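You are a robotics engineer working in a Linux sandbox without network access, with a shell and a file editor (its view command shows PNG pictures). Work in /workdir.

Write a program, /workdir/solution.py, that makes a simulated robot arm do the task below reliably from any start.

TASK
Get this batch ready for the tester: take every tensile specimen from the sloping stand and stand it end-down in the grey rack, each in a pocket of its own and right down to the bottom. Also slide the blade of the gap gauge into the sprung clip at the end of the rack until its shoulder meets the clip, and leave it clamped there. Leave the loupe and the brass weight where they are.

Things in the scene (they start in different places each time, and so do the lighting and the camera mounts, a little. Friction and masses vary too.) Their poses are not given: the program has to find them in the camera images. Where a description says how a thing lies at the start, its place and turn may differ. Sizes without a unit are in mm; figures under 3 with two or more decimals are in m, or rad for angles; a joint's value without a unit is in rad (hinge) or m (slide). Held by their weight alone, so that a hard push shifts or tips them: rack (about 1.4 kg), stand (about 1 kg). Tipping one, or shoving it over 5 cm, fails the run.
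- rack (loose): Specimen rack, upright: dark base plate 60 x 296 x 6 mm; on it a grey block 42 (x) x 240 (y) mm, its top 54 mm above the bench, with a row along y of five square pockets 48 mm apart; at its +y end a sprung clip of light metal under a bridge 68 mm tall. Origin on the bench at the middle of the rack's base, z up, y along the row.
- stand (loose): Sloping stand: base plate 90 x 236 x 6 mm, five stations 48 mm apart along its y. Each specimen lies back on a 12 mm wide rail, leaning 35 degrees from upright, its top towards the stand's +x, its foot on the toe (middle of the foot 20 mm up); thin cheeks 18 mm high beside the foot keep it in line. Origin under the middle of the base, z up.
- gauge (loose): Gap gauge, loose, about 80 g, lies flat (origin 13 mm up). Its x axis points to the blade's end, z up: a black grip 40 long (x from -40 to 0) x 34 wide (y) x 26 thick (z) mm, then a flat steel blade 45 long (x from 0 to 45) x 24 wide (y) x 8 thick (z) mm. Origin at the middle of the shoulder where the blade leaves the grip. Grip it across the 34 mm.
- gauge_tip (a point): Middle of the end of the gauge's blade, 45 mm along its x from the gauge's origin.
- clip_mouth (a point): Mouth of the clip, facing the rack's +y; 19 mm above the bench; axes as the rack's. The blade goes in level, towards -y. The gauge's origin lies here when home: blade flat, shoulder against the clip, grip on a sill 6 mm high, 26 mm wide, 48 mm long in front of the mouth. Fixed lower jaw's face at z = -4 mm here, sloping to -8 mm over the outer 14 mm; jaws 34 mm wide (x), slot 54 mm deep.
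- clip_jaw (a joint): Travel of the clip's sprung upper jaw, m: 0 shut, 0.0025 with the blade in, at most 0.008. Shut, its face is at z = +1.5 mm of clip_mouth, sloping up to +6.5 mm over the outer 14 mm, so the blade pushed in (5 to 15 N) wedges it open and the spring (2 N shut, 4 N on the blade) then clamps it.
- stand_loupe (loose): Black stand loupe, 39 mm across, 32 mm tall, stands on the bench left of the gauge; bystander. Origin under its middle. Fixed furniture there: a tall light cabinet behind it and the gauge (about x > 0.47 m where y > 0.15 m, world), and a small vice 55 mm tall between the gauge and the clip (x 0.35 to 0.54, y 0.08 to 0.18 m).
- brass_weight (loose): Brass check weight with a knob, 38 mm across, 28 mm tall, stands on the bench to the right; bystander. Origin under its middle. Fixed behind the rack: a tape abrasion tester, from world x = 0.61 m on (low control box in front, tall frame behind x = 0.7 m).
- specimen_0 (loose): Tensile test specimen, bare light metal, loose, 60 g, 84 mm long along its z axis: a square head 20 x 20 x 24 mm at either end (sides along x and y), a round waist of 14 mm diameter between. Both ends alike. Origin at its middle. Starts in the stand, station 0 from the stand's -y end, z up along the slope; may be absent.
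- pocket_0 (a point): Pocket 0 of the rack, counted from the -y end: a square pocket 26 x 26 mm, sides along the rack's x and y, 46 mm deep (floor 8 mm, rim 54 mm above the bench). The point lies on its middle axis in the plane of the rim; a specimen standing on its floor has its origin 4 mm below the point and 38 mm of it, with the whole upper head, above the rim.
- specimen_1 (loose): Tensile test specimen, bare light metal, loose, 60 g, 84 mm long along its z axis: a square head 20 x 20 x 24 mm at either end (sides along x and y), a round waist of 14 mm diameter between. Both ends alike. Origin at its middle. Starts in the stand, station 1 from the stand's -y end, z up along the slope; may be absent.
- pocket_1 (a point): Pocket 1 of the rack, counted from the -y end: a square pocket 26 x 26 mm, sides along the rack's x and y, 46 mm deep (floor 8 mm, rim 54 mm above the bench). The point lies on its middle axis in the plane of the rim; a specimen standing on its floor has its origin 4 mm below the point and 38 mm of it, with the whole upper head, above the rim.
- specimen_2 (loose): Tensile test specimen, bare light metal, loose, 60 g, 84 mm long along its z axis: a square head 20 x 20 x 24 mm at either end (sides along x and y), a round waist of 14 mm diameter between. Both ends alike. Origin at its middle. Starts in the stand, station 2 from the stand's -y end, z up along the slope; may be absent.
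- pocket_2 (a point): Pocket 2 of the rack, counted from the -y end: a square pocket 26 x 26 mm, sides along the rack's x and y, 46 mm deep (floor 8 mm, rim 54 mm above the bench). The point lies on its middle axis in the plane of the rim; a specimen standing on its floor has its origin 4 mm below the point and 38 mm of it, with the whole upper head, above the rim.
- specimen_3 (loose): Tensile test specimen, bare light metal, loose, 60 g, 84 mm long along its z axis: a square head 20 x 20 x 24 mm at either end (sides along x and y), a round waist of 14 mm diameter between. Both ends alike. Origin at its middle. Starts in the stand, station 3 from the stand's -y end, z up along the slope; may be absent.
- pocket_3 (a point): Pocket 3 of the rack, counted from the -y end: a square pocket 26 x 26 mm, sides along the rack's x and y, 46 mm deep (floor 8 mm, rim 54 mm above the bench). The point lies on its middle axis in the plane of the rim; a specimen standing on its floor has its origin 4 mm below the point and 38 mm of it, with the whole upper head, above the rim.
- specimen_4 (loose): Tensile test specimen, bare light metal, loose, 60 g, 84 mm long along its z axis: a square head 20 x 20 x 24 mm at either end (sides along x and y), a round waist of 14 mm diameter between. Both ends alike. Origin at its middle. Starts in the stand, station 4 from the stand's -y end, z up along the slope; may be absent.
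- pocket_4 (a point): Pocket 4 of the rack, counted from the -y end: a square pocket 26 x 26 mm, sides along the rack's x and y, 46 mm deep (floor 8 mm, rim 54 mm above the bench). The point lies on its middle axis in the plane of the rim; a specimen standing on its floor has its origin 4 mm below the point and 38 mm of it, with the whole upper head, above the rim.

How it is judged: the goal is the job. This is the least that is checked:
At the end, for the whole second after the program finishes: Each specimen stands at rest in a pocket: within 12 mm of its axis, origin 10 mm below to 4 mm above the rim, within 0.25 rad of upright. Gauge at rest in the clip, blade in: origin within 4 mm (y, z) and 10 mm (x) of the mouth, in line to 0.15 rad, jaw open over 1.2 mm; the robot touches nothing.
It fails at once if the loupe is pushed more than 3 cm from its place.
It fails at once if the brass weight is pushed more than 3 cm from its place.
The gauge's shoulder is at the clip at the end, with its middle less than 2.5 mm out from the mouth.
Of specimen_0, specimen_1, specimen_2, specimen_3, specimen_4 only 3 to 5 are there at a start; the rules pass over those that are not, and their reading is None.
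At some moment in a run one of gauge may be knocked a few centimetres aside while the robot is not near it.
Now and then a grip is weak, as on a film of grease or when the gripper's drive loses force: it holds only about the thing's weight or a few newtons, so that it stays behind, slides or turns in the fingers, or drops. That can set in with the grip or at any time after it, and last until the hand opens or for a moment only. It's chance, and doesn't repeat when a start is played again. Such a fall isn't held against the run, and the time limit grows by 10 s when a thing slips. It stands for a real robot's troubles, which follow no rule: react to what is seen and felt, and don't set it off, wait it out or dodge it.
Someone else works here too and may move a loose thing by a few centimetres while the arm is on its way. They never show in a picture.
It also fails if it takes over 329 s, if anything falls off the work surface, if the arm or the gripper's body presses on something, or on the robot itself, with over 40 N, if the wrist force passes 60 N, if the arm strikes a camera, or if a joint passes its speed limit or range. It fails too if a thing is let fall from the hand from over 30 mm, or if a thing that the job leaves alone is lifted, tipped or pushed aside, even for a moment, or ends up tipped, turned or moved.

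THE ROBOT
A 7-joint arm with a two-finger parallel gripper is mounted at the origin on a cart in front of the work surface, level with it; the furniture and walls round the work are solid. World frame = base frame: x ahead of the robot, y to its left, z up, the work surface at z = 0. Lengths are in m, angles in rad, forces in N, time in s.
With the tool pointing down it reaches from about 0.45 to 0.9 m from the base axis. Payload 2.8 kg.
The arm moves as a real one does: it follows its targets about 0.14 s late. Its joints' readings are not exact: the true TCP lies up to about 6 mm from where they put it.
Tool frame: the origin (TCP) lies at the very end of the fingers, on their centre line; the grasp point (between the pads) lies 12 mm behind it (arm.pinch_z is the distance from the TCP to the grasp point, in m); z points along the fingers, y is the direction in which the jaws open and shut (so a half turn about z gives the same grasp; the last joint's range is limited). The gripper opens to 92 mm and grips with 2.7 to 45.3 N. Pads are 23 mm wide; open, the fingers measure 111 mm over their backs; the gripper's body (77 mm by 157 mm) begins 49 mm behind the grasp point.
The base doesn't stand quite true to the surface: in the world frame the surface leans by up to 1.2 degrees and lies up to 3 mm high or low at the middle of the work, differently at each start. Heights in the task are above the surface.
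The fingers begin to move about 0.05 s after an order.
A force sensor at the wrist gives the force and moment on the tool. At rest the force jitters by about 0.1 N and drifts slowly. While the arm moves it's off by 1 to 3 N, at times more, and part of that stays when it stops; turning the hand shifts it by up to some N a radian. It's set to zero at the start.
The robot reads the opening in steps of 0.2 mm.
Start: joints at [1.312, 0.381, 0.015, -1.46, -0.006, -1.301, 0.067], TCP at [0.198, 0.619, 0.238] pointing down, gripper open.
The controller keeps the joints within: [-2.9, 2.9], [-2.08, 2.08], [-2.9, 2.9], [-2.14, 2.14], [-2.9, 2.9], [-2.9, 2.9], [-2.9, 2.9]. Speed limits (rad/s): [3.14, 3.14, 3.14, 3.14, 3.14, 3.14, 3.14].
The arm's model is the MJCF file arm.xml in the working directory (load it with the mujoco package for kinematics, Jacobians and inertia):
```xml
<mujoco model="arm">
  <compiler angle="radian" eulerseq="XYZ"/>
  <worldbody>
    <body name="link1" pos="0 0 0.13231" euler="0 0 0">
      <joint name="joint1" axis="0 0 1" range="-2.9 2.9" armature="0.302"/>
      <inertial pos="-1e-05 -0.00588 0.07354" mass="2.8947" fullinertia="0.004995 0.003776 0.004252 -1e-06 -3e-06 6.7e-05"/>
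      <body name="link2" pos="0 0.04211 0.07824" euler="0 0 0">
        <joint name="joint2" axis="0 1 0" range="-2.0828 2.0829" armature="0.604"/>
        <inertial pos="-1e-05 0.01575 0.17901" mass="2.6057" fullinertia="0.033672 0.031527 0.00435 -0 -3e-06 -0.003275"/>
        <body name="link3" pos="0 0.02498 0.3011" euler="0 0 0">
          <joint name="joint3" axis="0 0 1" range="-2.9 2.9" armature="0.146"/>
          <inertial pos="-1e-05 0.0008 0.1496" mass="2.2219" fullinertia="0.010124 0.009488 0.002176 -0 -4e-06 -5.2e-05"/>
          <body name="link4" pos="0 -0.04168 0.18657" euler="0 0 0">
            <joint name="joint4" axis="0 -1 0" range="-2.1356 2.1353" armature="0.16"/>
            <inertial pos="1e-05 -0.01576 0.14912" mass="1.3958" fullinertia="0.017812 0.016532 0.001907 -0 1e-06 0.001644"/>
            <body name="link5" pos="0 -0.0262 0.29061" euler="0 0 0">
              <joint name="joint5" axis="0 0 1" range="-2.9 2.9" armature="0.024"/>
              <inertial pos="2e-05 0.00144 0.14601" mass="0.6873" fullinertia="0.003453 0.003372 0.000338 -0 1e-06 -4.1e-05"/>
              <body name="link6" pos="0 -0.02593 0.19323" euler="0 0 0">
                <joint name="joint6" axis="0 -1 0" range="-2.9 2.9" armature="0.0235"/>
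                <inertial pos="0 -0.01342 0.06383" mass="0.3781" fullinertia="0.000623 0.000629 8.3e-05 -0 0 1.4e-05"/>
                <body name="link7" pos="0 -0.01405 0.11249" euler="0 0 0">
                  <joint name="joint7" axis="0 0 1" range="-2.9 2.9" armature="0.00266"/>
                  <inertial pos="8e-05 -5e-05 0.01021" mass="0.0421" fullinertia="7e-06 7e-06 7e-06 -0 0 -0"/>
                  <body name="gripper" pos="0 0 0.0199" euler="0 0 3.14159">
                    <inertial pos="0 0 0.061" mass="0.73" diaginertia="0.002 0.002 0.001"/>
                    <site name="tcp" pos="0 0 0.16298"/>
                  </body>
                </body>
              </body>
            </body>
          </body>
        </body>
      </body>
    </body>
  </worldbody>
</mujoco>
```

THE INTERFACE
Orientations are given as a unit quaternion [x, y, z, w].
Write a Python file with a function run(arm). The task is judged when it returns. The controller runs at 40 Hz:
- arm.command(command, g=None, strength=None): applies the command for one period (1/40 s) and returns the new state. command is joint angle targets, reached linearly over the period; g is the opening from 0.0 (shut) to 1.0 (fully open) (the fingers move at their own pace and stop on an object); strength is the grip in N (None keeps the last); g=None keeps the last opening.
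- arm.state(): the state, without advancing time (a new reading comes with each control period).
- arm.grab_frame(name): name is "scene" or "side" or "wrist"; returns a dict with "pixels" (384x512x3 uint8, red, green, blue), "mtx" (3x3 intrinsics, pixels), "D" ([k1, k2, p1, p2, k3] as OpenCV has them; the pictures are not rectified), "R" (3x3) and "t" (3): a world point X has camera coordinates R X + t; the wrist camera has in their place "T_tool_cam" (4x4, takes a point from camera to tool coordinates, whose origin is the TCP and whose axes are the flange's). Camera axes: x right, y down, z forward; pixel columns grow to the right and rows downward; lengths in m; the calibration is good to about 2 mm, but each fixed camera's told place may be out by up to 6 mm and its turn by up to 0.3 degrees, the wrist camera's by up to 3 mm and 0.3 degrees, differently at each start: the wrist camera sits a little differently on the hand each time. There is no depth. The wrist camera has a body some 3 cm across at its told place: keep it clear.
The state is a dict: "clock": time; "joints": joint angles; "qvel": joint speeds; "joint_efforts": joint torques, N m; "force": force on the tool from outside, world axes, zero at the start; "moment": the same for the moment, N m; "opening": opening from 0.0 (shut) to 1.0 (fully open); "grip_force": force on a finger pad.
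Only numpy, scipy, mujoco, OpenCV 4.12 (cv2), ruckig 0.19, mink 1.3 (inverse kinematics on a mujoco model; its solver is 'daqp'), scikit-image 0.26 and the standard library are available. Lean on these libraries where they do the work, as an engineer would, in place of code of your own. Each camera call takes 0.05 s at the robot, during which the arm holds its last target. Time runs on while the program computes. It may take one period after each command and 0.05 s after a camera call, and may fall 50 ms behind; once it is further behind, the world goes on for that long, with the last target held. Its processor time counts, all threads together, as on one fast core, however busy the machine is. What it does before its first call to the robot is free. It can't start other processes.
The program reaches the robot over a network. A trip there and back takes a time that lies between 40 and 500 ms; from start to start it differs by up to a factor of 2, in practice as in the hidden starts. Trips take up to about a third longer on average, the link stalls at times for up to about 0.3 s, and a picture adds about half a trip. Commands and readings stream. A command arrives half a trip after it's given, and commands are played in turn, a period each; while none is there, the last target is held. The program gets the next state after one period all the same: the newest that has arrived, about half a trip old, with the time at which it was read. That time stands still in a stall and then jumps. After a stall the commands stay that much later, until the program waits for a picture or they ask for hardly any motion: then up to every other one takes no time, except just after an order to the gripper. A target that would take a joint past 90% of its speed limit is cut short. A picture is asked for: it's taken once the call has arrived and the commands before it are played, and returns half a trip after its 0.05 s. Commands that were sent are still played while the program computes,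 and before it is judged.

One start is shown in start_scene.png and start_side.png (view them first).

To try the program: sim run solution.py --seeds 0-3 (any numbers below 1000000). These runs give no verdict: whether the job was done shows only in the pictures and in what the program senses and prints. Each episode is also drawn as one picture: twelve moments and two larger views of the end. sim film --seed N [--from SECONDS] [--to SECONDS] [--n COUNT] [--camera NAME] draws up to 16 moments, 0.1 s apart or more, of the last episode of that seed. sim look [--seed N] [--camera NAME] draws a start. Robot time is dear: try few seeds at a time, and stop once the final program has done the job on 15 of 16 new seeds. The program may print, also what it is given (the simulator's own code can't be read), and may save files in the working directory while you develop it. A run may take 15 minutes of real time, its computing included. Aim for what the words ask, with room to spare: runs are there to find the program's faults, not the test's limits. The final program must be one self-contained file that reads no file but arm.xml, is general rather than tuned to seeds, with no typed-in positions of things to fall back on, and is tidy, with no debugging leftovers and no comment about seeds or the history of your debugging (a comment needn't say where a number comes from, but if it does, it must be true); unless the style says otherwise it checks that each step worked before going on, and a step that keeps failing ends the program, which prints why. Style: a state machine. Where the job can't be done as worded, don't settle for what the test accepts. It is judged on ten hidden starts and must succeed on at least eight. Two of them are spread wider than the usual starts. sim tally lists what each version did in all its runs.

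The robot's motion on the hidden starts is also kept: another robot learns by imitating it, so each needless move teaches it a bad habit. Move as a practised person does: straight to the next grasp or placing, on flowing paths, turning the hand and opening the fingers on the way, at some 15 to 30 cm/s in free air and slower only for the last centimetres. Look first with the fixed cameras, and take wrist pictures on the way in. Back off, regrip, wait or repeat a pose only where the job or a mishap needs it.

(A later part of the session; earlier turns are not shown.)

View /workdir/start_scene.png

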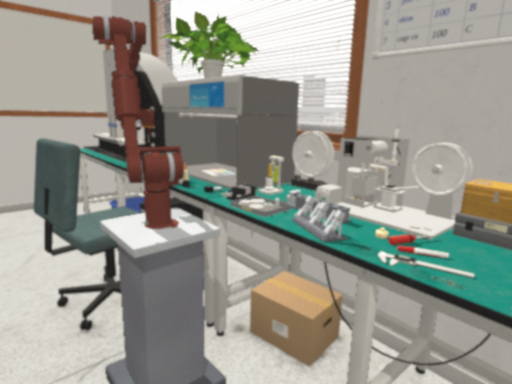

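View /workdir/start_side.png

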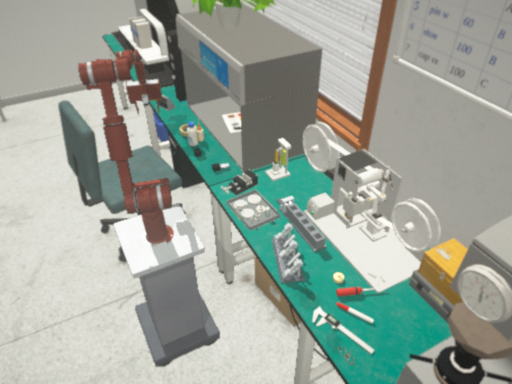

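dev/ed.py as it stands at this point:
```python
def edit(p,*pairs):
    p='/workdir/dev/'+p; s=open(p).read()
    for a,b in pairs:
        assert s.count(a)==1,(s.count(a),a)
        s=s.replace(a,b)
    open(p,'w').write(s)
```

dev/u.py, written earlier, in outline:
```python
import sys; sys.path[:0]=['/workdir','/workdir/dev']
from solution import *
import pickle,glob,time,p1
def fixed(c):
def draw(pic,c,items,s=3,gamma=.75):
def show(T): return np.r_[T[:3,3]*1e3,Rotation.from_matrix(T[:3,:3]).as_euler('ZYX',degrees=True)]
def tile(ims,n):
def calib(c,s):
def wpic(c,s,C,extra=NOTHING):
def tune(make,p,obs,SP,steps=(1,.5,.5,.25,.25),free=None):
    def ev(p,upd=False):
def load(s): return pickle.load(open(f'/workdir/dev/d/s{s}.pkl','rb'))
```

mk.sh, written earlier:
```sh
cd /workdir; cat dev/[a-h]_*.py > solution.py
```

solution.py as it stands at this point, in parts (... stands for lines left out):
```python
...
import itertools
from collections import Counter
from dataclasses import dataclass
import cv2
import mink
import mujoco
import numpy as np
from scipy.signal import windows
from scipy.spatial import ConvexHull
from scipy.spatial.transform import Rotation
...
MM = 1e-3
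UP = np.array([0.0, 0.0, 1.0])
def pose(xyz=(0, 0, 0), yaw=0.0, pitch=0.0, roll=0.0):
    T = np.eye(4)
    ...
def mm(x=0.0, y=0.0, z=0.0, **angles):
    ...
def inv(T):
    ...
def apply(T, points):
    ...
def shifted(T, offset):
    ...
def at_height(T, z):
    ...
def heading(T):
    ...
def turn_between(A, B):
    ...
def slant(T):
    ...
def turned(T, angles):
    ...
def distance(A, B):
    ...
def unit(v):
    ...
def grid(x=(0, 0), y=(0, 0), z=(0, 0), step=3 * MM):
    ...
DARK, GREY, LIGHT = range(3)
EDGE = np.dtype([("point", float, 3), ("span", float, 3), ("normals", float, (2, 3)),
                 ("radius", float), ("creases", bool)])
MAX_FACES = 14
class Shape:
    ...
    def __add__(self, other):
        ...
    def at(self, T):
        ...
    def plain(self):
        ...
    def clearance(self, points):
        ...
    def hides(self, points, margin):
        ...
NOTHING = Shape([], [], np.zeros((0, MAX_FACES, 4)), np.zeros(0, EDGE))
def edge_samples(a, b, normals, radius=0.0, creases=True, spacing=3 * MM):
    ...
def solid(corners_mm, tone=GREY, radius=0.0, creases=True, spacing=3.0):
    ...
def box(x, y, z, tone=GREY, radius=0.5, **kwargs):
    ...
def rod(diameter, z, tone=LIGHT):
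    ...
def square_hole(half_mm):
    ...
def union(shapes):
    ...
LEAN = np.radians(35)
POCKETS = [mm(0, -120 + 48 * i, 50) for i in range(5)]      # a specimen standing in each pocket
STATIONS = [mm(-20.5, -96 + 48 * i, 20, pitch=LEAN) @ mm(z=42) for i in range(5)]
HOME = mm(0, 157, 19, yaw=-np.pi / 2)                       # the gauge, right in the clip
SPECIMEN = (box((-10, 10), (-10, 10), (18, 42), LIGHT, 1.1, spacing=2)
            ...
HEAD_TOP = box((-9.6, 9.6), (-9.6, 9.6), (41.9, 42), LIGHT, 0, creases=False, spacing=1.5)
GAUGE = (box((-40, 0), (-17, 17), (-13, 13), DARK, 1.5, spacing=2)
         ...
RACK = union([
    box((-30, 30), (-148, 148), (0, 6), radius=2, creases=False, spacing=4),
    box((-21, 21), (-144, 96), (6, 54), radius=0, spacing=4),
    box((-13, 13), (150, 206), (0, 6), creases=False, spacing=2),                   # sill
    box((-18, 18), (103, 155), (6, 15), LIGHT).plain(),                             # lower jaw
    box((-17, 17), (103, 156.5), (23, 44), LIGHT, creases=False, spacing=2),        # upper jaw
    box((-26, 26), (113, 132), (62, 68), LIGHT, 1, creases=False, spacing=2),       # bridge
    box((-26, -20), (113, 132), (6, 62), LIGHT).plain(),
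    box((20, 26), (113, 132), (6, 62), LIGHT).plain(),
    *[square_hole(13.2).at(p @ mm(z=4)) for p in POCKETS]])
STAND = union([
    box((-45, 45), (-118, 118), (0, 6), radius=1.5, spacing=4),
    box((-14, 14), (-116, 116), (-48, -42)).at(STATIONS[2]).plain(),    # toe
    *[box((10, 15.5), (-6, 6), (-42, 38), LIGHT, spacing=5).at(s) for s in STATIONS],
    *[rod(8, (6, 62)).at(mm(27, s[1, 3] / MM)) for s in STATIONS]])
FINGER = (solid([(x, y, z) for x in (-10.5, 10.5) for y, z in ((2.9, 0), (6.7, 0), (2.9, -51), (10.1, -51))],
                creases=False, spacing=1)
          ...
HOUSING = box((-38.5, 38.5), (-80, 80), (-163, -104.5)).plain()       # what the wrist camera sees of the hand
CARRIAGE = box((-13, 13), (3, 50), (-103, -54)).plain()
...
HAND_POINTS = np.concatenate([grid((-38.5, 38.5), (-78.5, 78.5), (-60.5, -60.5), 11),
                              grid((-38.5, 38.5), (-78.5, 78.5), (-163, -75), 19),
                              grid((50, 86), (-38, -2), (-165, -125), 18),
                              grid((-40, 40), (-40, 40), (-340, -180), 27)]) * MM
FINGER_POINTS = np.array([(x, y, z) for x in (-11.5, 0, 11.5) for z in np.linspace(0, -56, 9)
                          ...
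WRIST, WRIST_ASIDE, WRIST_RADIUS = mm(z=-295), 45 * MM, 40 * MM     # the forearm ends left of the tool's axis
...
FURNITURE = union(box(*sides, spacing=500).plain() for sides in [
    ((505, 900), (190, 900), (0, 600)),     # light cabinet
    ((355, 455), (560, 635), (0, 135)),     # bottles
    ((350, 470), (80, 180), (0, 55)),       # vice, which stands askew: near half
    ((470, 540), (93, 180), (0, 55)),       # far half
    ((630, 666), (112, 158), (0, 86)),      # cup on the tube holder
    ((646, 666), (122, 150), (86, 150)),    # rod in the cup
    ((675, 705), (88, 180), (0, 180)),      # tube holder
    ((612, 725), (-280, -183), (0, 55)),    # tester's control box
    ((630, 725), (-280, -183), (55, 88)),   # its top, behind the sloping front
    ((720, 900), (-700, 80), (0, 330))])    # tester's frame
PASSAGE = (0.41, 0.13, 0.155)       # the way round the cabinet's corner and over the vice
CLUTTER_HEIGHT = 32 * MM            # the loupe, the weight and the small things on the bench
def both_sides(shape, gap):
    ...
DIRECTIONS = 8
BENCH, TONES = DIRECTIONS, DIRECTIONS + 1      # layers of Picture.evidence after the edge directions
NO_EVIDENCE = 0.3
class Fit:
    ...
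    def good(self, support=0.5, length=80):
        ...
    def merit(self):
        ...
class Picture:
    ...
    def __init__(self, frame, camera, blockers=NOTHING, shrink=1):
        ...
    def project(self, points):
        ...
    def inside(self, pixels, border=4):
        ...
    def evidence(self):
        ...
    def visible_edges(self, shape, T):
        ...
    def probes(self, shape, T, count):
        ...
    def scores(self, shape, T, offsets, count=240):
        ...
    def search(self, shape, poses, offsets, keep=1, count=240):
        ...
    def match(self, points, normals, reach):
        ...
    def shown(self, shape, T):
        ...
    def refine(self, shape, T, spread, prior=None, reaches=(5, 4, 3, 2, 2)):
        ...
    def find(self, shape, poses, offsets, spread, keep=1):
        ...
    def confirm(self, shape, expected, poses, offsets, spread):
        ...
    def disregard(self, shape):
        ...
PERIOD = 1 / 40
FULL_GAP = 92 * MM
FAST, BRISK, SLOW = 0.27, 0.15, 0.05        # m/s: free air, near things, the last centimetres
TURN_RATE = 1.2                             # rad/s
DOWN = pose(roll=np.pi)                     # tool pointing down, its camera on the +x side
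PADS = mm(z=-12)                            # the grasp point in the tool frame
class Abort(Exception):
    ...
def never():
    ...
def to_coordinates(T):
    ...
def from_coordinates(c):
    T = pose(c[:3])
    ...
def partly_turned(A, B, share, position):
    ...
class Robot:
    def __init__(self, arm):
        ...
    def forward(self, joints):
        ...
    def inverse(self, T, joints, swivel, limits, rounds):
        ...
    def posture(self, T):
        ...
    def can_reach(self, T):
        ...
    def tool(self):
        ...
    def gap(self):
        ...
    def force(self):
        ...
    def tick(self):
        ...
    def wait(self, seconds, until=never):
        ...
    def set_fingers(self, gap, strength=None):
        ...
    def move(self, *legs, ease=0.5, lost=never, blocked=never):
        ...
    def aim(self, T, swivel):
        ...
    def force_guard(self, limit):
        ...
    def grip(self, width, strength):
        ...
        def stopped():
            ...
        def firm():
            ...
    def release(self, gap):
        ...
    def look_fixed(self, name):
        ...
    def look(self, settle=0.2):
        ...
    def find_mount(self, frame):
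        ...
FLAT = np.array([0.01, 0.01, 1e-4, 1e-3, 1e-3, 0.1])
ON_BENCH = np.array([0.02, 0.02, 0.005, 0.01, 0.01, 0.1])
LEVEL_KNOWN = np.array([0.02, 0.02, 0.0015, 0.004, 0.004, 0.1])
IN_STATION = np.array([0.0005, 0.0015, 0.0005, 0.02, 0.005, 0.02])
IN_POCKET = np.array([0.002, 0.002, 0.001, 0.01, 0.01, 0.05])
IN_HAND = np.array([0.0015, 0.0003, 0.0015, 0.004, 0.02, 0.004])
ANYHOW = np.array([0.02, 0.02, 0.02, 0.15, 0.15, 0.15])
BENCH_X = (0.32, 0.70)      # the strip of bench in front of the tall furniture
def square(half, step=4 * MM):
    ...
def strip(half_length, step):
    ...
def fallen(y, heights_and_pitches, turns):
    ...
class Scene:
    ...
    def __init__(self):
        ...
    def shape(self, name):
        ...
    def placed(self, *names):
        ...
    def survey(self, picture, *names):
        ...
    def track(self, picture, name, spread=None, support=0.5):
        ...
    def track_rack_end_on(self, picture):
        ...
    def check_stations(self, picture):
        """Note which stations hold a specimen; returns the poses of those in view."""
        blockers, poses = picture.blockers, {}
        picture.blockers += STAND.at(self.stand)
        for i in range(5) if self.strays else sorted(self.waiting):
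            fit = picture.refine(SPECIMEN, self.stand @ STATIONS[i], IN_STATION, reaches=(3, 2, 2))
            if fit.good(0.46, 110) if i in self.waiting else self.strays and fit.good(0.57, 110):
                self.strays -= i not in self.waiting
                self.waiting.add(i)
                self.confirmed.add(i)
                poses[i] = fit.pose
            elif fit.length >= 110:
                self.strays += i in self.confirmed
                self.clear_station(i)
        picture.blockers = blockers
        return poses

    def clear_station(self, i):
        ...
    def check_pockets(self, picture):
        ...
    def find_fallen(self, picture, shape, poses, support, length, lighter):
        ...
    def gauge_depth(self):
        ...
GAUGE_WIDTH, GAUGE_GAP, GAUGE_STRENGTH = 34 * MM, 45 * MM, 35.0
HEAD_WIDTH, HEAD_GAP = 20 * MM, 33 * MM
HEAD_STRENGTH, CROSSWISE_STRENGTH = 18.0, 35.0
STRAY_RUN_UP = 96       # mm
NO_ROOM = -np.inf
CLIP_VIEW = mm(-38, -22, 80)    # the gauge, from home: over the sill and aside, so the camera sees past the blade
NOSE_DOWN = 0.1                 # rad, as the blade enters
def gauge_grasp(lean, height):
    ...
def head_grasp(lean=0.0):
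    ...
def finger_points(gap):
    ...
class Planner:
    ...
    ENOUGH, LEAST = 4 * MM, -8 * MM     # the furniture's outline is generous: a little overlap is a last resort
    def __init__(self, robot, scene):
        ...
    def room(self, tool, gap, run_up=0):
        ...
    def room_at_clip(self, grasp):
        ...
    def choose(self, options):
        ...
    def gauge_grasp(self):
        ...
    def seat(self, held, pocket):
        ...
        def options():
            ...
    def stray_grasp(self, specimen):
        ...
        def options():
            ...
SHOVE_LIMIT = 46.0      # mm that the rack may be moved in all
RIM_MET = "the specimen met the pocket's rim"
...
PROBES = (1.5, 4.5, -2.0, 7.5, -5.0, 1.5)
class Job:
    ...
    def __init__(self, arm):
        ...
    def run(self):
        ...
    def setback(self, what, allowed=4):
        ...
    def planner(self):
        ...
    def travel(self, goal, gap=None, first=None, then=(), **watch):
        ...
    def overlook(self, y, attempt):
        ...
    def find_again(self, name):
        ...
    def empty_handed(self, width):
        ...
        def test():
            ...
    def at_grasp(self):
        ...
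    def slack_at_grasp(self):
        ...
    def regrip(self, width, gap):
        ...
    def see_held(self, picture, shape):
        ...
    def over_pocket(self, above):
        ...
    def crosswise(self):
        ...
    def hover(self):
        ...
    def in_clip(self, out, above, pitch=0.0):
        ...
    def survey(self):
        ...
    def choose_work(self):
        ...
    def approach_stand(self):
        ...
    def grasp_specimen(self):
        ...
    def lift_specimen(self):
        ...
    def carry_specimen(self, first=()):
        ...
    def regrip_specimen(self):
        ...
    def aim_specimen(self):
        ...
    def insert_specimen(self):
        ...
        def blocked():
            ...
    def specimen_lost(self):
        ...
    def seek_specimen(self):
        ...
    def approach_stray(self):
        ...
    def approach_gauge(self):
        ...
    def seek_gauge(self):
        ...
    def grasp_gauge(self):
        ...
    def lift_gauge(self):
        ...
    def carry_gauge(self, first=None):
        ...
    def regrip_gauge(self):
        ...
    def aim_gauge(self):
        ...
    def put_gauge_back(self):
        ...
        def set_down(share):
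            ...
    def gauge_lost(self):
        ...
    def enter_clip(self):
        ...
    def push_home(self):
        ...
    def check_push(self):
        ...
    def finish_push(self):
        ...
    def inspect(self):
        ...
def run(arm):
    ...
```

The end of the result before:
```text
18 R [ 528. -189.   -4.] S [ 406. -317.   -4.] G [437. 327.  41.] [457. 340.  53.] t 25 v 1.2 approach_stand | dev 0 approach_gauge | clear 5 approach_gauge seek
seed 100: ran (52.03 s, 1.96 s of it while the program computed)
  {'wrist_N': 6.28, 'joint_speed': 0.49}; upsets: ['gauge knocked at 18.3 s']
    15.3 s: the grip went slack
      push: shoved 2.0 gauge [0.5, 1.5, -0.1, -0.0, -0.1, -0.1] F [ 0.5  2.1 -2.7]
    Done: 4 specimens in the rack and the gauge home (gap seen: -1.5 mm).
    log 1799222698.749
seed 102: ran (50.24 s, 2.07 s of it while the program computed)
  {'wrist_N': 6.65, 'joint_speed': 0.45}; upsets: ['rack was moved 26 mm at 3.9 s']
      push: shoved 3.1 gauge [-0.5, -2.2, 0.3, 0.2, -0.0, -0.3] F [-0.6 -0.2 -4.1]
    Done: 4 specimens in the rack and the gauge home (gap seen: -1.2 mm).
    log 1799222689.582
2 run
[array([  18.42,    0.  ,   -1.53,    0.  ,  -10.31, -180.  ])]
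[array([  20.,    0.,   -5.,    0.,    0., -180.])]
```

```bash
cd /workdir && sed -n '/^# -* choosing grasps/,/# -- states: gauge/p' solution.py
```

```bash
cd /workdir && sed -n '/# -- states: gauge/,$p' solution.py; python - <<'E'
import ast,re
src=open('/workdir/solution.py').read(); t=ast.parse(src)
names=[n.name for n in ast.walk(t) if isinstance(n,(ast.FunctionDef,ast.ClassDef))]+[x.id for n in t.body if isinstance(n,ast.Assign) for tt in n.targets for x in ast.walk(tt) if isinstance(x,ast.Name)]+[a.asname or a.name for n in t.body if isinstance(n,(ast.Import,ast.ImportFrom)) for a in n.names]
print([n for n in set(names) if len(re.findall(r'\b'+n+r'\b',src))<2], len(src.splitlines()))
E
```

```text
# ---------------------------------------------------------------- choosing grasps

GAUGE_WIDTH, GAUGE_GAP, GAUGE_STRENGTH = 34 * MM, 45 * MM, 35.0
HEAD_WIDTH, HEAD_GAP = 20 * MM, 33 * MM
HEAD_STRENGTH, CROSSWISE_STRENGTH = 18.0, 35.0
STRAY_RUN_UP = 96       # mm
NO_ROOM = -np.inf
CLIP_VIEW = mm(-38, -22, 80)    # the gauge, from home: over the sill and aside, so the camera sees past the blade
NOSE_DOWN = 0.1                 # rad, as the blade enters


def gauge_grasp(lean, height):
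    """The tool in the gauge's frame, its camera over the blade and its pads so many mm above the middle."""
    return mm(-20, 0, height, pitch=lean) @ DOWN @ inv(PADS)


def head_grasp(lean=0.0):
    """The tool in a specimen's frame, on its upper head, this far off its axis."""
    return mm(z=30, pitch=lean) @ DOWN @ inv(PADS)


def finger_points(gap):
    one = FINGER_POINTS + (0, gap / 2, 0)
    return np.concatenate([one, one * (1, -1, 1)])


class Planner:
    """Picks among ways to grasp and place, by reach and by the room round the hand."""

    ENOUGH, LEAST = 4 * MM, -8 * MM     # the furniture's outline is generous: a little overlap is a last resort

    def __init__(self, robot, scene):
        self.robot = robot
        self.scene = scene
        self.things = scene.placed("rack", "stand")

    def room(self, tool, gap, run_up=0):
        """The least clearance at the pose and on the last mm of the way to it, or NO_ROOM."""
        room = np.inf
        for T in (tool @ mm(z=-back) for back in range(0, run_up + 1, 12)):
            hand, camera = apply(T, HAND_POINTS), apply(T, self.robot.mount[None, :3, 3])
            points = np.concatenate([hand, apply(T, finger_points(gap))])
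            wrist = (T @ WRIST)[None, :3, 3]
            forearm = wrist + WRIST_ASIDE * unit(np.cross(UP, wrist))
            exact = self.things.clearance(points).min()
            room = min(room, exact, FURNITURE.clearance(points).min(), hand[:, 2].min() - CLUTTER_HEIGHT,
                       FURNITURE.clearance(forearm)[0] - WRIST_RADIUS)
            camera_safe = FURNITURE.clearance(camera)[0] > 20 * MM and self.things.clearance(camera)[0] > 25 * MM
            if exact < MM or room < self.LEAST or not camera_safe:
                return NO_ROOM
        return room if self.robot.can_reach(tool) else NO_ROOM

    def room_at_clip(self, grasp):
        """The room all along the gauge's way into the clip, with the tool at this pose on it."""
        home, way = self.scene.rack @ HOME, [CLIP_VIEW, mm(-60, 0, 3, pitch=NOSE_DOWN), mm(-41)]
        return min(self.room(home @ grasp, GAUGE_GAP), *(self.room(home @ T @ grasp, GAUGE_WIDTH) for T in way))

    def choose(self, options):
        """From (room, option) pairs in order of preference, the first with room enough, or the roomiest."""
        best = (self.LEAST, None)
        for room, option in options:
            if room >= self.ENOUGH:
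                return room, option
            best = max(best, (room, option), key=lambda pair: pair[0])
        return best

    def gauge_grasp(self):
        """The tool's pose on the gauge, leaning as little as the cabinet and the arm's reach allow."""
        gauge = self.scene.gauge
        if gauge[2, 2] < 0:
            gauge = gauge @ pose(roll=np.pi)
        grasps = [gauge_grasp(lean, height) for height in (7, 13) for lean in (*np.arange(8) * -0.06, 0.1)]
        rooms = ((self.room(gauge @ g, GAUGE_GAP), g) for g in grasps if slant(gauge @ g) < 0.7)
        return self.choose((min(room, self.room_at_clip(g)), gauge @ g) for room, g in rooms if room > NO_ROOM)[1]

    def seat(self, held, pocket):
        """(room, (pocket, the specimen's pose in the rack when let go)), best in the given pocket."""
        def options():
            pockets = sorted(set(range(5)) - self.scene.filled, key=lambda i: abs(i - pocket))
            for above, i, quarter in itertools.product((0.7, 12), pockets, (0, -1, 1, 2)):
                seat = POCKETS[i] @ mm(z=above, yaw=quarter * np.pi / 2)
                tool = self.scene.rack @ seat @ inv(held)
                yield self.room(tool, HEAD_GAP), (i, seat)
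        return self.choose(options())

    def stray_grasp(self, specimen):
        """(the specimen's frame to use, the tool in it) for a specimen that lies anyhow."""
        floor = min(apply(specimen, corners)[:, 2].min() for corners in SPECIMEN.corners)
        frames = turned(specimen, np.arange(4) * np.pi / 2)
        frames += [T @ pose(roll=np.pi) for T in frames]

        def options():
            leans = np.radians((0, 20, 40, 52, 60, 68, 76, 84))
            for tips, lean, frame in itertools.product((floor + 2.5 * MM, floor + 8 * MM), leans, frames):
                tool = frame @ head_grasp(lean)
                if tool[2, 2] > -0.7 or abs(tool[2, 1]) > 0.45 or frame[2, 2] < -0.3:
                    continue
                tool = shifted(tool, max(0, tips - apply(tool, finger_points(HEAD_GAP))[:, 2].min()) * UP)
                room = self.room(tool, HEAD_GAP, STRAY_RUN_UP)
                if room > self.LEAST:
                    yield min(room, self.seat(inv(tool) @ frame, 0)[0]), (frame, inv(frame) @ tool)
        return self.choose(options())[1]


# ---------------------------------------------------------------- the job

SHOVE_LIMIT = 46.0      # mm that the rack may be moved in all
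RIM_MET = "the specimen met the pocket's rim"
# A tilted hand judges distance along its line of sight poorly: mm further along it to aim, try by try.
PROBES = (1.5, 4.5, -2.0, 7.5, -5.0, 1.5)


class Job:
    """A state machine: each state is a method that returns the next one, or None at the end.

    The specimens go first, since their weight helps to hold the rack still while the blade goes in."""

    def __init__(self, arm):
        self.robot, self.scene = Robot(arm), Scene()
        self.held = None            # pose in the tool frame of the thing in the hand
        self.specimen = None        # pose of the specimen being fetched
        self.station = None         # its station; None if it is a stray
        self.grasp = None           # the tool's pose for the next grasp
        self.strength = None        # of that grasp
        self.pocket = self.seat = None
        self.overview = None        # the picture in which a fallen thing was found
        self.last_held = None       # the tool's pose when something was last felt in the hand
        self.search_y = None        # world y at which to look for a fallen specimen
        self.stray_put_off = False  # the specimens on the stand go first
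        self.gauge_home = False
        self.trim = 0.0             # mm to add to the blade's height in the clip
        self.shoved = 0.0           # mm that pushing the blade has moved the rack
        self.rest_force = None      # the wrist force before the last stroke
        self.last_out = np.inf      # mm that the shoulder was out after the last push
        self.setbacks = Counter()

    def run(self):
        state = self.survey
        while state is not None:
            state = state()

    # -- helpers

    def setback(self, what, allowed=4):
        self.setbacks[what] += 1
        if self.setbacks[what] > allowed:
            raise Abort(f"{what}, {self.setbacks[what]} times")
        print(f"{self.robot.state['clock']:.1f} s: {what}")

    def planner(self):
        return Planner(self.robot, self.scene)

    def travel(self, goal, gap=None, first=None, then=(), **watch):
        """Go to the goal: first straight up (or by the given legs) until clear, then round the cabinet."""
        here = self.robot.target
        if first is None:
            clear = 0.125 + 0.07 * slant(here)
            first = [(at_height(here, clear), 0.2)] if here[2, 3] < clear - 0.015 else []
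        start = first[-1][0] if first else here
        legs = [(goal, FAST)]
        before, after = start[1, 3] - PASSAGE[1], goal[1, 3] - PASSAGE[1]
        if before * after < 0:
            share = before / (before - after)
            height = max(PASSAGE[2], (1 - share) * start[2, 3] + share * goal[2, 3])
            twist = (1 - share) * to_coordinates(start)[5] + share * to_coordinates(goal)[5]
            legs.insert(0, (pose((*PASSAGE[:2], height), twist) @ DOWN, FAST))      # no room to lean here
        if gap is not None:
            legs[0] += (gap,)
        return self.robot.move(*first, *legs, *then, **watch)

    def overlook(self, y, attempt):
        """A picture from high above the bench near y, from a new side at each attempt."""
        y = y + (0, 0.08, -0.1)[attempt % 3]
        x = 0.41 if y > 0.08 else (0.46, 0.55, 0.5)[attempt % 3]
        self.travel(pose((x, y, 0.25)) @ DOWN, gap=FULL_GAP)
        return self.robot.look()

    def find_again(self, name):
        """The wrist camera did not find the thing where it was: ask the fixed camera."""
        self.setback(f"the {name} is not where it was")
        self.scene.survey(self.robot.look_fixed("side"), name)

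    def empty_handed(self, width):
        """A test for the fingers having closed past a thing of this width."""
        def test():
            if self.robot.gap < width - 3 * MM:
                return True
            self.last_held = self.robot.tool
            return False
        return test

    def at_grasp(self):
        """Whether the thing in the hand has hardly left its place."""
        return distance(self.robot.target, self.grasp) < 15 * MM

    def slack_at_grasp(self):
        return self.robot.state["grip_force"] < 0.75 * self.strength and self.at_grasp()

    def regrip(self, width, gap):
        """Set the thing back, open, and close again. True if the grip is then firm."""
        self.setback("the grip went slack", 8)
        self.robot.move((self.grasp, SLOW), ease=0.2)
        self.robot.release(gap)
        return self.robot.grip(width, self.strength)

    def see_held(self, picture, shape):
        """Update the pose of the thing in the hand, which may have slid or pivoted between the pads."""
        tool = self.robot.tool
        fit = picture.refine(shape, tool @ self.held, IN_HAND)
        pivots = [tool @ PADS @ pose(pitch=angle) @ inv(PADS) @ self.held for angle in np.arange(-15, 16) * 0.1]
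        slides = grid(x=(-0.02, 0.02), z=(-0.01, 0.026), step=2 * MM) @ tool[:3, :3].T
        slipped = picture.find(shape, pivots, slides, IN_HAND * (3, 1, 3, 1, 4, 1), keep=4)
        if slipped.good() and slipped.merit > fit.merit + 25:
            fit = slipped
        if fit.good(0.45):
            self.held = inv(tool) @ fit.pose
        return fit.good(0.45)

    def over_pocket(self, above):
        """The tool's pose with the held specimen so many mm above its pocket's floor."""
        seat = at_height(self.seat, max(self.seat[2, 3], POCKETS[0][2, 3] + above * MM))
        tool = self.scene.rack @ seat @ inv(self.held)
        further = PROBES[self.setbacks[RIM_MET]] * MM if self.crosswise else 0
        return shifted(tool, further * unit(tool[:3, 2] * (1, 1, 0)))

    @property
    def crosswise(self):
        """Whether the specimen lies across the fingers, as when picked up off the bench."""
        return slant(self.held) > 0.6

    @property
    def hover(self):
        """How high (mm) above the floor the specimen waits while the camera finds the pocket."""
        return 66 if self.crosswise else 96

    def in_clip(self, out, above, pitch=0.0):
        """The tool's pose with the gauge's shoulder so many mm out from the mouth and above its level."""
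        return self.scene.rack @ HOME @ mm(-out, 0, above + self.trim, pitch=pitch) @ inv(self.held)

    # -- states

    def survey(self):
        if not self.scene.survey(self.robot.look_fixed("side"), "rack", "stand", "gauge"):
            self.setback("the side camera does not show the rack, the stand and the gauge", 2)
            return self.survey
        return self.choose_work

    def choose_work(self):
        self.overview = None
        if self.scene.strays and not (self.stray_put_off and self.scene.waiting):
            return self.seek_specimen
        if self.scene.waiting:
            return self.approach_stand
        return self.inspect if self.gauge_home else self.approach_gauge

    # -- states: specimens

    def approach_stand(self):
        """Look from the next specimen's axis; at first from further off, to see all five stations."""
        scene = self.scene
        station, standoff = (max(scene.waiting), 75) if "stand" in scene.measured else (3, 115)
        self.travel(scene.stand @ STATIONS[station] @ mm(z=standoff) @ head_grasp(), gap=HEAD_GAP)
        picture = self.robot.look()
        if not scene.track(picture, "stand"):
            self.find_again("stand")
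            return self.approach_stand
        specimens = scene.check_stations(picture)
        if not specimens:
            self.setback("no specimen at the expected station")
            return self.choose_work
        self.station = max(specimens)
        self.specimen = specimens[self.station]
        self.grasp = self.specimen @ head_grasp()
        return self.grasp_specimen

    def grasp_specimen(self):
        robot, scene = self.robot, self.scene
        self.strength, pace = (CROSSWISE_STRENGTH, 0.5) if self.station is None else (HEAD_STRENGTH, 1.0)
        reached = robot.move((self.grasp @ mm(z=-45), BRISK * pace), (self.grasp @ mm(z=-12), 0.1 * pace),
                             (self.grasp, SLOW * pace), blocked=robot.force_guard(10))
        if not (reached and robot.grip(HEAD_WIDTH, self.strength)):
            self.setback("no firm grip on the specimen")
            robot.release(HEAD_GAP)
            return self.choose_work
        self.held, self.last_held = inv(self.grasp) @ self.specimen, self.grasp
        self.setbacks[RIM_MET] = 0
        if self.station is None:
            scene.strays -= 1
        else:
            scene.clear_station(self.station)
        free = sorted(set(range(5)) - scene.filled)
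        self.pocket = free[min(len(scene.waiting) + scene.strays, len(free) - 1)]
        return self.lift_specimen

    def lift_specimen(self):
        """Draw the specimen out along its rail, or up off the bench, and carry it over its pocket."""
        if self.station is None:
            first = [(shifted(self.grasp, 0.015 * UP), 0.08), (at_height(self.grasp, 0.19), 0.2)]
        else:
            first = [(self.specimen @ mm(-3, 0, 15) @ head_grasp(), 0.1),
                     (self.specimen @ mm(-26, 0, 94) @ head_grasp(), FAST)]
        return self.carry_specimen(first)

    def carry_specimen(self, first=()):
        _, choice = self.planner().seat(self.held, self.pocket)
        if choice is None:
            raise Abort("no free pocket can be reached with the specimen as it sits in the hand")
        self.pocket, self.seat = choice
        lower = [(self.over_pocket(self.hover), 0.1)] if self.crosswise else []
        arrived = self.travel(self.over_pocket(96), first=first, then=lower,
                              lost=self.empty_handed(HEAD_WIDTH), blocked=self.slack_at_grasp)
        return self.regrip_specimen if not arrived and self.at_grasp() else self.aim_specimen

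    def regrip_specimen(self):
        return self.lift_specimen if self.regrip(HEAD_WIDTH, HEAD_GAP) else self.regrip_specimen

    def aim_specimen(self):
        robot, scene = self.robot, self.scene
        dropped = self.empty_handed(HEAD_WIDTH)
        picture = None if dropped() else robot.look()
        if dropped():
            return self.specimen_lost
        before = self.held
        if not self.see_held(picture, SPECIMEN):
            self.setback("the specimen in the hand is not seen clearly")
        picture.blockers += SPECIMEN.at(robot.tool @ self.held)
        end_on = self.crosswise and abs(scene.rack[:3, 1] @ robot.tool[:3, 2]) > 0.5
        if not (scene.track_rack_end_on(picture) if end_on else scene.track(picture, "rack")):
            self.find_again("rack")
            return self.carry_specimen
        if not self.crosswise:
            scene.check_pockets(picture)
        if turn_between(before, self.held) > 0.15 or self.pocket in scene.filled:
            self.setback("the specimen needs lining up afresh")
            return self.carry_specimen
        return self.insert_specimen

    def insert_specimen(self):
        robot, scene = self.robot, self.scene
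        dropped, pressing, at = self.empty_handed(HEAD_WIDTH), robot.force_guard(7), self.over_pocket

        def blocked():
            return pressing() or dropped()

        if self.crosswise:      # this grip does not yield: make sure that the foot is in before going on
            entered = robot.move((at(58), SLOW), (at(38), 0.04), blocked=blocked) and not robot.wait(0.4, blocked)
            down = entered and robot.move((at(0), 0.06), blocked=blocked)
        else:
            down = robot.move((at(90), BRISK), (at(56), BRISK), (at(24), 0.055), (at(0), 0.08), blocked=blocked)
        if not down:
            if dropped():
                return self.specimen_lost
            if (inv(scene.rack @ POCKETS[self.pocket]) @ robot.tool @ self.held)[2, 3] > 30 * MM:
                self.setback(RIM_MET, len(PROBES) - 1)
                robot.move((at(self.hover), 0.1))
                return self.aim_specimen
        robot.release(HEAD_GAP)
        scene.filled.add(self.pocket)
        return self.choose_work

    def specimen_lost(self):
        """It slipped out. Just off its station it may have stayed behind; otherwise it is a stray."""
        self.setback("the specimen slipped out of the hand", 6)
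        scene = self.scene
        self.search_y = self.last_held[1, 3]
        if self.station is not None and distance(self.last_held, self.grasp) < 0.07:
            scene.waiting.add(self.station)
            scene.confirmed.add(self.station)
        else:
            scene.strays += 1
        self.stray_put_off = False
        return self.choose_work

    def seek_specimen(self):
        scene = self.scene
        y = scene.stand[1, 3] if self.search_y is None else self.search_y
        picture = self.overlook(y, self.setbacks["the fallen specimen is not seen"])
        if scene.track(picture, "rack"):
            scene.check_pockets(picture)
        if scene.track(picture, "stand"):
            scene.check_stations(picture)
        if not scene.strays:
            return self.choose_work
        poses = (fallen(y, [(10, 90), (16, 90), (64, 90)], 30) + fallen(y, [(42, 0)], 20)[:5]
                 + fallen(y, [(20, 75), (32, 57), (54, 35)], 24))
        fit = scene.find_fallen(picture, SPECIMEN, poses, support=0.55, length=110, lighter=0.5)
        if fit is None:
            self.setback("the fallen specimen is not seen")
            self.stray_put_off = True
            return self.choose_work
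        self.specimen, self.station, self.overview = fit.pose, None, picture
        return self.approach_stray

    def approach_stray(self):
        choice = self.planner().stray_grasp(self.specimen)
        if choice is None:
            self.setback("there is no room to grasp the fallen specimen", 2)
            self.stray_put_off = True
            return self.choose_work
        frame, grasp = choice
        hover = frame @ grasp @ mm(z=-STRAY_RUN_UP)
        self.travel(at_height(hover, max(hover[2, 3], 0.15)), then=[(hover, BRISK)], gap=HEAD_GAP)
        picture = self.robot.look()
        self.scene.track(picture, "rack", support=0.6)
        self.scene.track(picture, "stand", support=0.6)
        picture.blockers += self.scene.placed("rack", "stand")
        fit = picture.find(SPECIMEN, [frame], grid(*[(-0.008, 0.008)] * 3, step=2 * MM), ANYHOW * 0.4)
        if not fit.good() or fit.lighter < 0.3:
            self.setback("the fallen specimen is not seen")
            return self.choose_work
        self.specimen = fit.pose
        self.grasp = fit.pose @ grasp
        if self.planner().room(self.grasp, HEAD_GAP, STRAY_RUN_UP) == NO_ROOM:
            self.setback("the fallen specimen needs another grasp")
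            return self.approach_stray
        return self.grasp_specimen

    # -- states: gauge
```

```text
    # -- states: gauge

    def approach_gauge(self):
        scene = self.scene
        grasp = self.planner().gauge_grasp()
        if grasp is None:
            self.setback("the gauge lies where or so that it cannot be grasped", 2)
            return self.seek_gauge
        self.travel(shifted(grasp, 0.1 * UP), gap=GAUGE_GAP)
        picture = self.robot.look()
        if distance(scene.gauge, scene.rack @ HOME) < 0.1:
            picture.blockers, hand = picture.blockers + scene.placed("gauge"), picture.blockers
            scene.track(picture, "rack")
            picture.blockers = hand + scene.placed("rack")
        spread = ON_BENCH if self.overview is None else ANYHOW * 0.3
        fit = picture.find(GAUGE, turned(scene.gauge, np.arange(-8, 9) * 0.12), square(0.07), spread, keep=2)
        if not fit.good(0.6):
            self.setback("the gauge is not where it was")
            return self.seek_gauge
        scene.gauge = fit.pose if fit.pose[2, 2] > 0 else fit.pose @ pose(roll=np.pi)
        self.grasp = self.planner().gauge_grasp()
        return self.approach_gauge if self.grasp is None else self.grasp_gauge

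    def seek_gauge(self):
        scene = self.scene
        y = scene.gauge[1, 3]
        picture = self.overlook(y, self.setbacks["the gauge is not seen lying flat"])
        poses = fallen(y, [(13, 0), (22, 0), (42, 0), (66, 0)], 30)
        fit = scene.find_fallen(picture, GAUGE, poses, support=0.63, length=180, lighter=0.15)
        if fit is None:
            self.setback("the gauge is not seen lying flat")
            return self.seek_gauge
        scene.gauge, self.overview = fit.pose, picture
        return self.approach_gauge

    def grasp_gauge(self):
        robot, scene, self.strength = self.robot, self.scene, GAUGE_STRENGTH
        reached = robot.move((self.grasp @ mm(z=-50), BRISK), (self.grasp @ mm(z=-14), 0.12), (self.grasp, SLOW),
                             blocked=robot.force_guard(12))
        if not (reached and robot.grip(GAUGE_WIDTH, self.strength)):
            self.setback("no firm grip on the gauge")
            robot.release(GAUGE_GAP)
            return self.approach_gauge
        in_clip = scene.gauge_depth() is not None
        if in_clip:     # it rests on the sill, which gives its height better than the picture does
            scene.gauge = at_height(scene.gauge, (scene.rack @ HOME)[2, 3])
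        self.held, self.last_held, self.rest_force = inv(self.grasp) @ scene.gauge, self.grasp, None
        return self.finish_push if in_clip else self.lift_gauge

    def lift_gauge(self):
        return self.carry_gauge([(shifted(self.grasp, 0.02 * UP), BRISK),
                                 (at_height(self.grasp, max(0.115, self.grasp[2, 3] + 0.05)), FAST)])

    def carry_gauge(self, first=None):
        hover = self.scene.rack @ HOME @ CLIP_VIEW @ inv(self.held)
        arrived = self.travel(hover, first=first, lost=self.empty_handed(GAUGE_WIDTH), blocked=self.slack_at_grasp)
        return self.regrip_gauge if not arrived and self.at_grasp() else self.aim_gauge

    def regrip_gauge(self):
        return self.lift_gauge if self.regrip(GAUGE_WIDTH, GAUGE_GAP) else self.regrip_gauge

    def aim_gauge(self):
        robot, scene = self.robot, self.scene
        dropped = self.empty_handed(GAUGE_WIDTH)
        picture = None if dropped() else robot.look()
        if dropped():
            return self.gauge_lost
        seen = self.see_held(picture, GAUGE)
        home = scene.rack @ HOME @ inv(self.held)
        if not seen or slant(home) > 0.6 or self.planner().room_at_clip(inv(self.held)) == NO_ROOM:
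            self.setback("the gauge has shifted too far in the hand")
            return self.put_gauge_back
        picture.blockers += GAUGE.at(robot.tool @ self.held)
        if not scene.track(picture, "rack", LEVEL_KNOWN * (1, 1, 3, 1, 1, 1)):
            self.find_again("rack")
            return self.carry_gauge
        return self.enter_clip

    def put_gauge_back(self):
        """Lay it down where it was picked up, as level as the hand can tilt, to grasp it afresh."""
        robot, scene = self.robot, self.scene
        level, planner = scene.gauge @ inv(self.held), self.planner()
        points = np.concatenate([apply(self.held, c) for c in GAUGE.corners] + [finger_points(GAUGE_GAP)])

        def set_down(share):
            tool = partly_turned(self.grasp, level, share, self.grasp[:3, 3])
            tool = shifted(tool, (scene.gauge[2, 3] - 11 * MM - apply(tool, points)[:, 2].min()) * UP)
            return min(planner.room(tool, GAUGE_GAP), planner.room(shifted(tool, 0.09 * UP), GAUGE_GAP)), tool

        _, tool = planner.choose(map(set_down, np.linspace(1, 0, 11)))
        if tool is None:
            raise Abort("there is no room to lay the gauge down again")
        if not self.travel(shifted(tool, 0.09 * UP), lost=self.empty_handed(GAUGE_WIDTH)):
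            return self.gauge_lost
        robot.move((shifted(tool, 0.02 * UP), BRISK), (tool, 0.04), blocked=robot.force_guard(8))
        robot.release(GAUGE_GAP)
        return self.approach_gauge

    def gauge_lost(self):
        self.setback("the gauge slipped out of the hand", 6)
        if distance(self.last_held, self.grasp) < 0.1:
            return self.approach_gauge
        self.scene.gauge = at_height(self.last_held @ self.held, self.scene.gauge[2, 3])
        return self.seek_gauge

    def enter_clip(self):
        """Nose down, the tip passes well under the sprung jaw's lip while the grip passes well over the sill."""
        robot = self.robot
        dropped, pressing = self.empty_handed(GAUGE_WIDTH), robot.force_guard(8)
        if not robot.move((self.in_clip(62, 14, NOSE_DOWN), BRISK), (self.in_clip(60, 3, NOSE_DOWN), 0.08),
                          (self.in_clip(41, 3, NOSE_DOWN), SLOW), blocked=lambda: pressing() or dropped()):
            if dropped():
                return self.gauge_lost
            self.setback("the gauge met something on its way to the clip")
            robot.move((self.in_clip(60, 10, NOSE_DOWN), SLOW))
            return self.carry_gauge
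        return self.push_home

    def push_home(self):
        """Wedging the jaw open takes about as much force as sliding the rack does, so a slow push would shove
        the rack along. One brisk stroke, just clear of the fixed jaw, gets past the ramp before it moves."""
        robot = self.robot
        robot.move((self.in_clip(41, 1.4), 0.012), ease=0.4)
        self.rest_force = robot.force
        end = max(-3.0, 30 - (SHOVE_LIMIT - self.shoved))
        robot.move((self.in_clip(end, 1.2), 0.45), ease=0.3)
        return self.check_push

    def check_push(self):
        robot, scene = self.robot, self.scene
        picture, before, held = robot.look(settle=0.3), scene.rack, self.held
        hand = picture.blockers
        picture.blockers += GAUGE.at(robot.tool @ self.held)
        if not scene.track(picture, "rack", FLAT, support=0.38):
            self.setback("the clip is not seen from close by")
            robot.release(GAUGE_GAP)
            scene.gauge = robot.tool @ self.held
            return self.approach_gauge
        self.shoved += distance(before @ HOME, scene.rack @ HOME) / MM
        picture.blockers = hand + scene.placed("rack")
        slides = [robot.tool @ held @ mm(-back) for back in range(0, 42, 3)]
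        fit = picture.confirm(GAUGE, robot.tool @ held, slides, square(MM, MM), IN_HAND * (1, 1, 0.1, 1, 0.1, 1))
        scene.gauge = fit.pose if fit.good(0.45) else robot.tool @ held
        self.held = inv(robot.tool) @ scene.gauge
        if self.empty_handed(GAUGE_WIDTH)() or distance(held, self.held) > 4 * MM:
            self.setback("the gauge slid in the fingers")
            robot.release(GAUGE_GAP)
            scene.gauge = at_height(scene.gauge, (scene.rack @ HOME)[2, 3])
            return self.approach_gauge
        out = -(inv(scene.rack @ HOME) @ scene.gauge)[0, 3] / MM
        no_nearer, self.last_out = out > self.last_out - 0.7, out
        if out < 1.0 or out < 2.0 and no_nearer:
            robot.release(GAUGE_GAP)
            self.gauge_home = True
            return self.choose_work
        self.setback("the gauge is not home yet", 5)
        return self.finish_push

    def finish_push(self):
        """Past the ramp the blade slides easily; on or before it, it needs a new run-up."""
        robot, scene = self.robot, self.scene
        out = -(inv(scene.rack @ HOME) @ robot.tool @ self.held)[0, 3] / MM
        if out < 27:
            robot.move((shifted(robot.target, (scene.rack @ HOME)[:3, 0] * (out + 2) * MM), 0.07), ease=0.3)
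            return self.check_push
        if self.shoved > SHOVE_LIMIT - 4:
            raise Abort("the blade does not go in, and more pushing would shove the rack too far")
        if out > 43:
            robot.move((self.in_clip(58, 3), SLOW))
            return self.carry_gauge
        if self.rest_force is not None:
            self.trim += np.clip((robot.force[2] - self.rest_force[2] + 2) / 3, -1, 1)
        return self.push_home

    # -- states: the end

    def inspect(self):
        """One look at the whole rack from above, with the hand clear of everything."""
        robot, scene = self.robot, self.scene
        in_rack = inv(scene.rack) @ scene.gauge
        self.travel(scene.rack @ mm(-12, 15, 185) @ DOWN)
        picture = robot.look()
        if not scene.track(picture, "rack"):
            self.find_again("rack")
            return self.inspect
        if not scene.check_pockets(picture):
            self.setback("not every pocket is in view", 2)
            return self.inspect
        picture.blockers += scene.placed("rack")
        scene.gauge = scene.rack @ at_height(in_rack, HOME[2, 3])
        fit = picture.confirm(GAUGE, scene.gauge, turned(scene.gauge, (-0.08, 0, 0.08)), square(0.05, 2 * MM), FLAT)
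        if fit.good():
            scene.gauge = fit.pose
        out = scene.gauge_depth() if fit.good() else None
        self.gauge_home = out is not None and out < 1.2
        if scene.strays or not self.gauge_home:
            self.setback("the final look shows work left", 3)
            self.search_y = scene.rack[1, 3]
            return self.choose_work
        print(f"Done: {len(scene.filled)} specimens in the rack and the gauge home (gap seen: {out:.1f} mm).")
        return None


def run(arm):
    try:
        Job(arm).run()
    except Abort as reason:
        print(f"Stopped: {reason}.")
['__add__'] 1434
```

```bash
cd /workdir && python - <<'E'
import sys; sys.path.insert(0,'dev')
from ed import edit
edit('e_job.py',
("        self.overview = None        # the picture in which a fallen thing was found\n",""),
("        self.gauge_home = False\n","        self.gauge_fell = False     # so that it may not lie flat on the bench\n        self.gauge_home = False\n"),
("        self.overview = None\n        if self.scene.strays","        if self.scene.strays"),
("self.specimen, self.station, self.overview = fit.pose, None, picture","self.specimen, self.station = fit.pose, None"),
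("spread = ON_BENCH if self.overview is None else ANYHOW * 0.3","spread = ANYHOW * 0.3 if self.gauge_fell else ON_BENCH"),
("scene.gauge, self.overview = fit.pose, picture","scene.gauge, self.gauge_fell = fit.pose, True"),
("out is not None and out < 1.2\n","out is not None and out < 0.5     # from here the gap reads about 1 mm too small\n"),
("""        for i in range(5) if self.strays else sorted(self.waiting):
            fit = picture.refine(SPECIMEN, self.stand @ STATIONS[i], IN_STATION, reaches=(3, 2, 2))
            if fit.good(0.46, 110) if i in self.waiting else self.strays and fit.good(0.57, 110):
                self.strays -= i not in self.waiting
""","""        for i in range(5):
            fit = picture.refine(SPECIMEN, self.stand @ STATIONS[i], IN_STATION, reaches=(3, 2, 2))
            if fit.good(0.46 if i in self.waiting else 0.57, 110):
                if self.strays and i not in self.waiting:
                    self.strays -= 1
"""),
("\"\"\"The least clearance at the pose and on the last mm of the way to it, or NO_ROOM.\"\"\"","\"\"\"The least clearance at the pose and over a run-up (mm) along the fingers, or NO_ROOM.\"\"\""),
("the gauge lies where or so that it cannot be grasped","there is no room to grasp the gauge and put it in the clip"),
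)
E
sh dev/mk.sh; awk 'length>120' solution.py; cat > dev/t27.py <<'E'
from u import *
E_,F_=[],[]
for s in (0,1,2,3,7,9,10,100,102,805,814,817):
    for k,c,st,a,b,m in views(s,'approach_stand'):
        pic=wpic(c,st,m,STAND.at(b['stand']))
        for i,T in enumerate(STATIONS):
            f=pic.refine(SPECIMEN,b['stand']@T,IN_STATION,reaches=(3,2,2))
            if f.length>=110: (F_ if i in b['waiting'] else E_).append((round(f.support,2),s,k,i))
print(len(F_),sorted(F_)[:5]); print(len(E_),sorted(E_)[-6:])
E
python dev/t27.py; sim run solution.py --seeds 200-203 2>&1 | sed 's/peaks (.*limit): //'
```

```text
121 [(np.float64(0.58), 805, 12, 1), (np.float64(0.62), 3, 1, 0), (np.float64(0.63), 3, 1, 1), (np.float64(0.63), 805, 1, 0), (np.float64(0.63), 805, 4, 0)]
127 [(np.float64(0.26), 0, 11, 4), (np.float64(0.26), 817, 1, 0), (np.float64(0.27), 0, 11, 3), (np.float64(0.27), 10, 3, 2), (np.float64(0.79), 805, 7, 4), (np.float64(0.89), 805, 4, 4)]
seed 200: ran (49.13 s, 1.97 s of it while the program computed)
  {'wrist_N': 6.89, 'joint_speed': 0.46}
  printed:
    Done: 4 specimens in the rack and the gauge home (gap seen: -1.4 mm).
seed 201: ran (50.65 s, 1.96 s of it while the program computed)
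  {'wrist_N': 6.42, 'joint_speed': 0.46}; upsets: ['gauge knocked at 48.6 s']
  printed:
    Done: 4 specimens in the rack and the gauge home (gap seen: -1.3 mm).
seed 202: ran (41.59 s, 1.65 s of it while the program computed)
  {'wrist_N': 7.76, 'joint_speed': 0.45}; upsets: ['gauge knocked at 20.1 s']
  printed:
    Done: 3 specimens in the rack and the gauge home (gap seen: -1.0 mm).
seed 203: ran (45.43 s, 4.51 s of it while the program computed)
  {'wrist_N': 2.76, 'joint_speed': 0.24}; upsets: ['rack was moved 23 mm at 8.7 s', 'gauge knocked at 24.3 s']
  printed:
    15.7 s: the grip went slack
    36.5 s: there is no room to grasp the gauge and put it in the clip
    40.1 s: there is no room to grasp the gauge and put it in the clip
    Stopped: there is no room to grasp the gauge and put it in the clip, 3 times.
seed 200 drawn, picture: /workdir/pics/film_70_200.png
seed 201 drawn, picture: /workdir/pics/film_70_201.png
seed 202 drawn, picture: /workdir/pics/film_70_202.png
seed 203 drawn, picture: /workdir/pics/film_70_203.png
4 run
```

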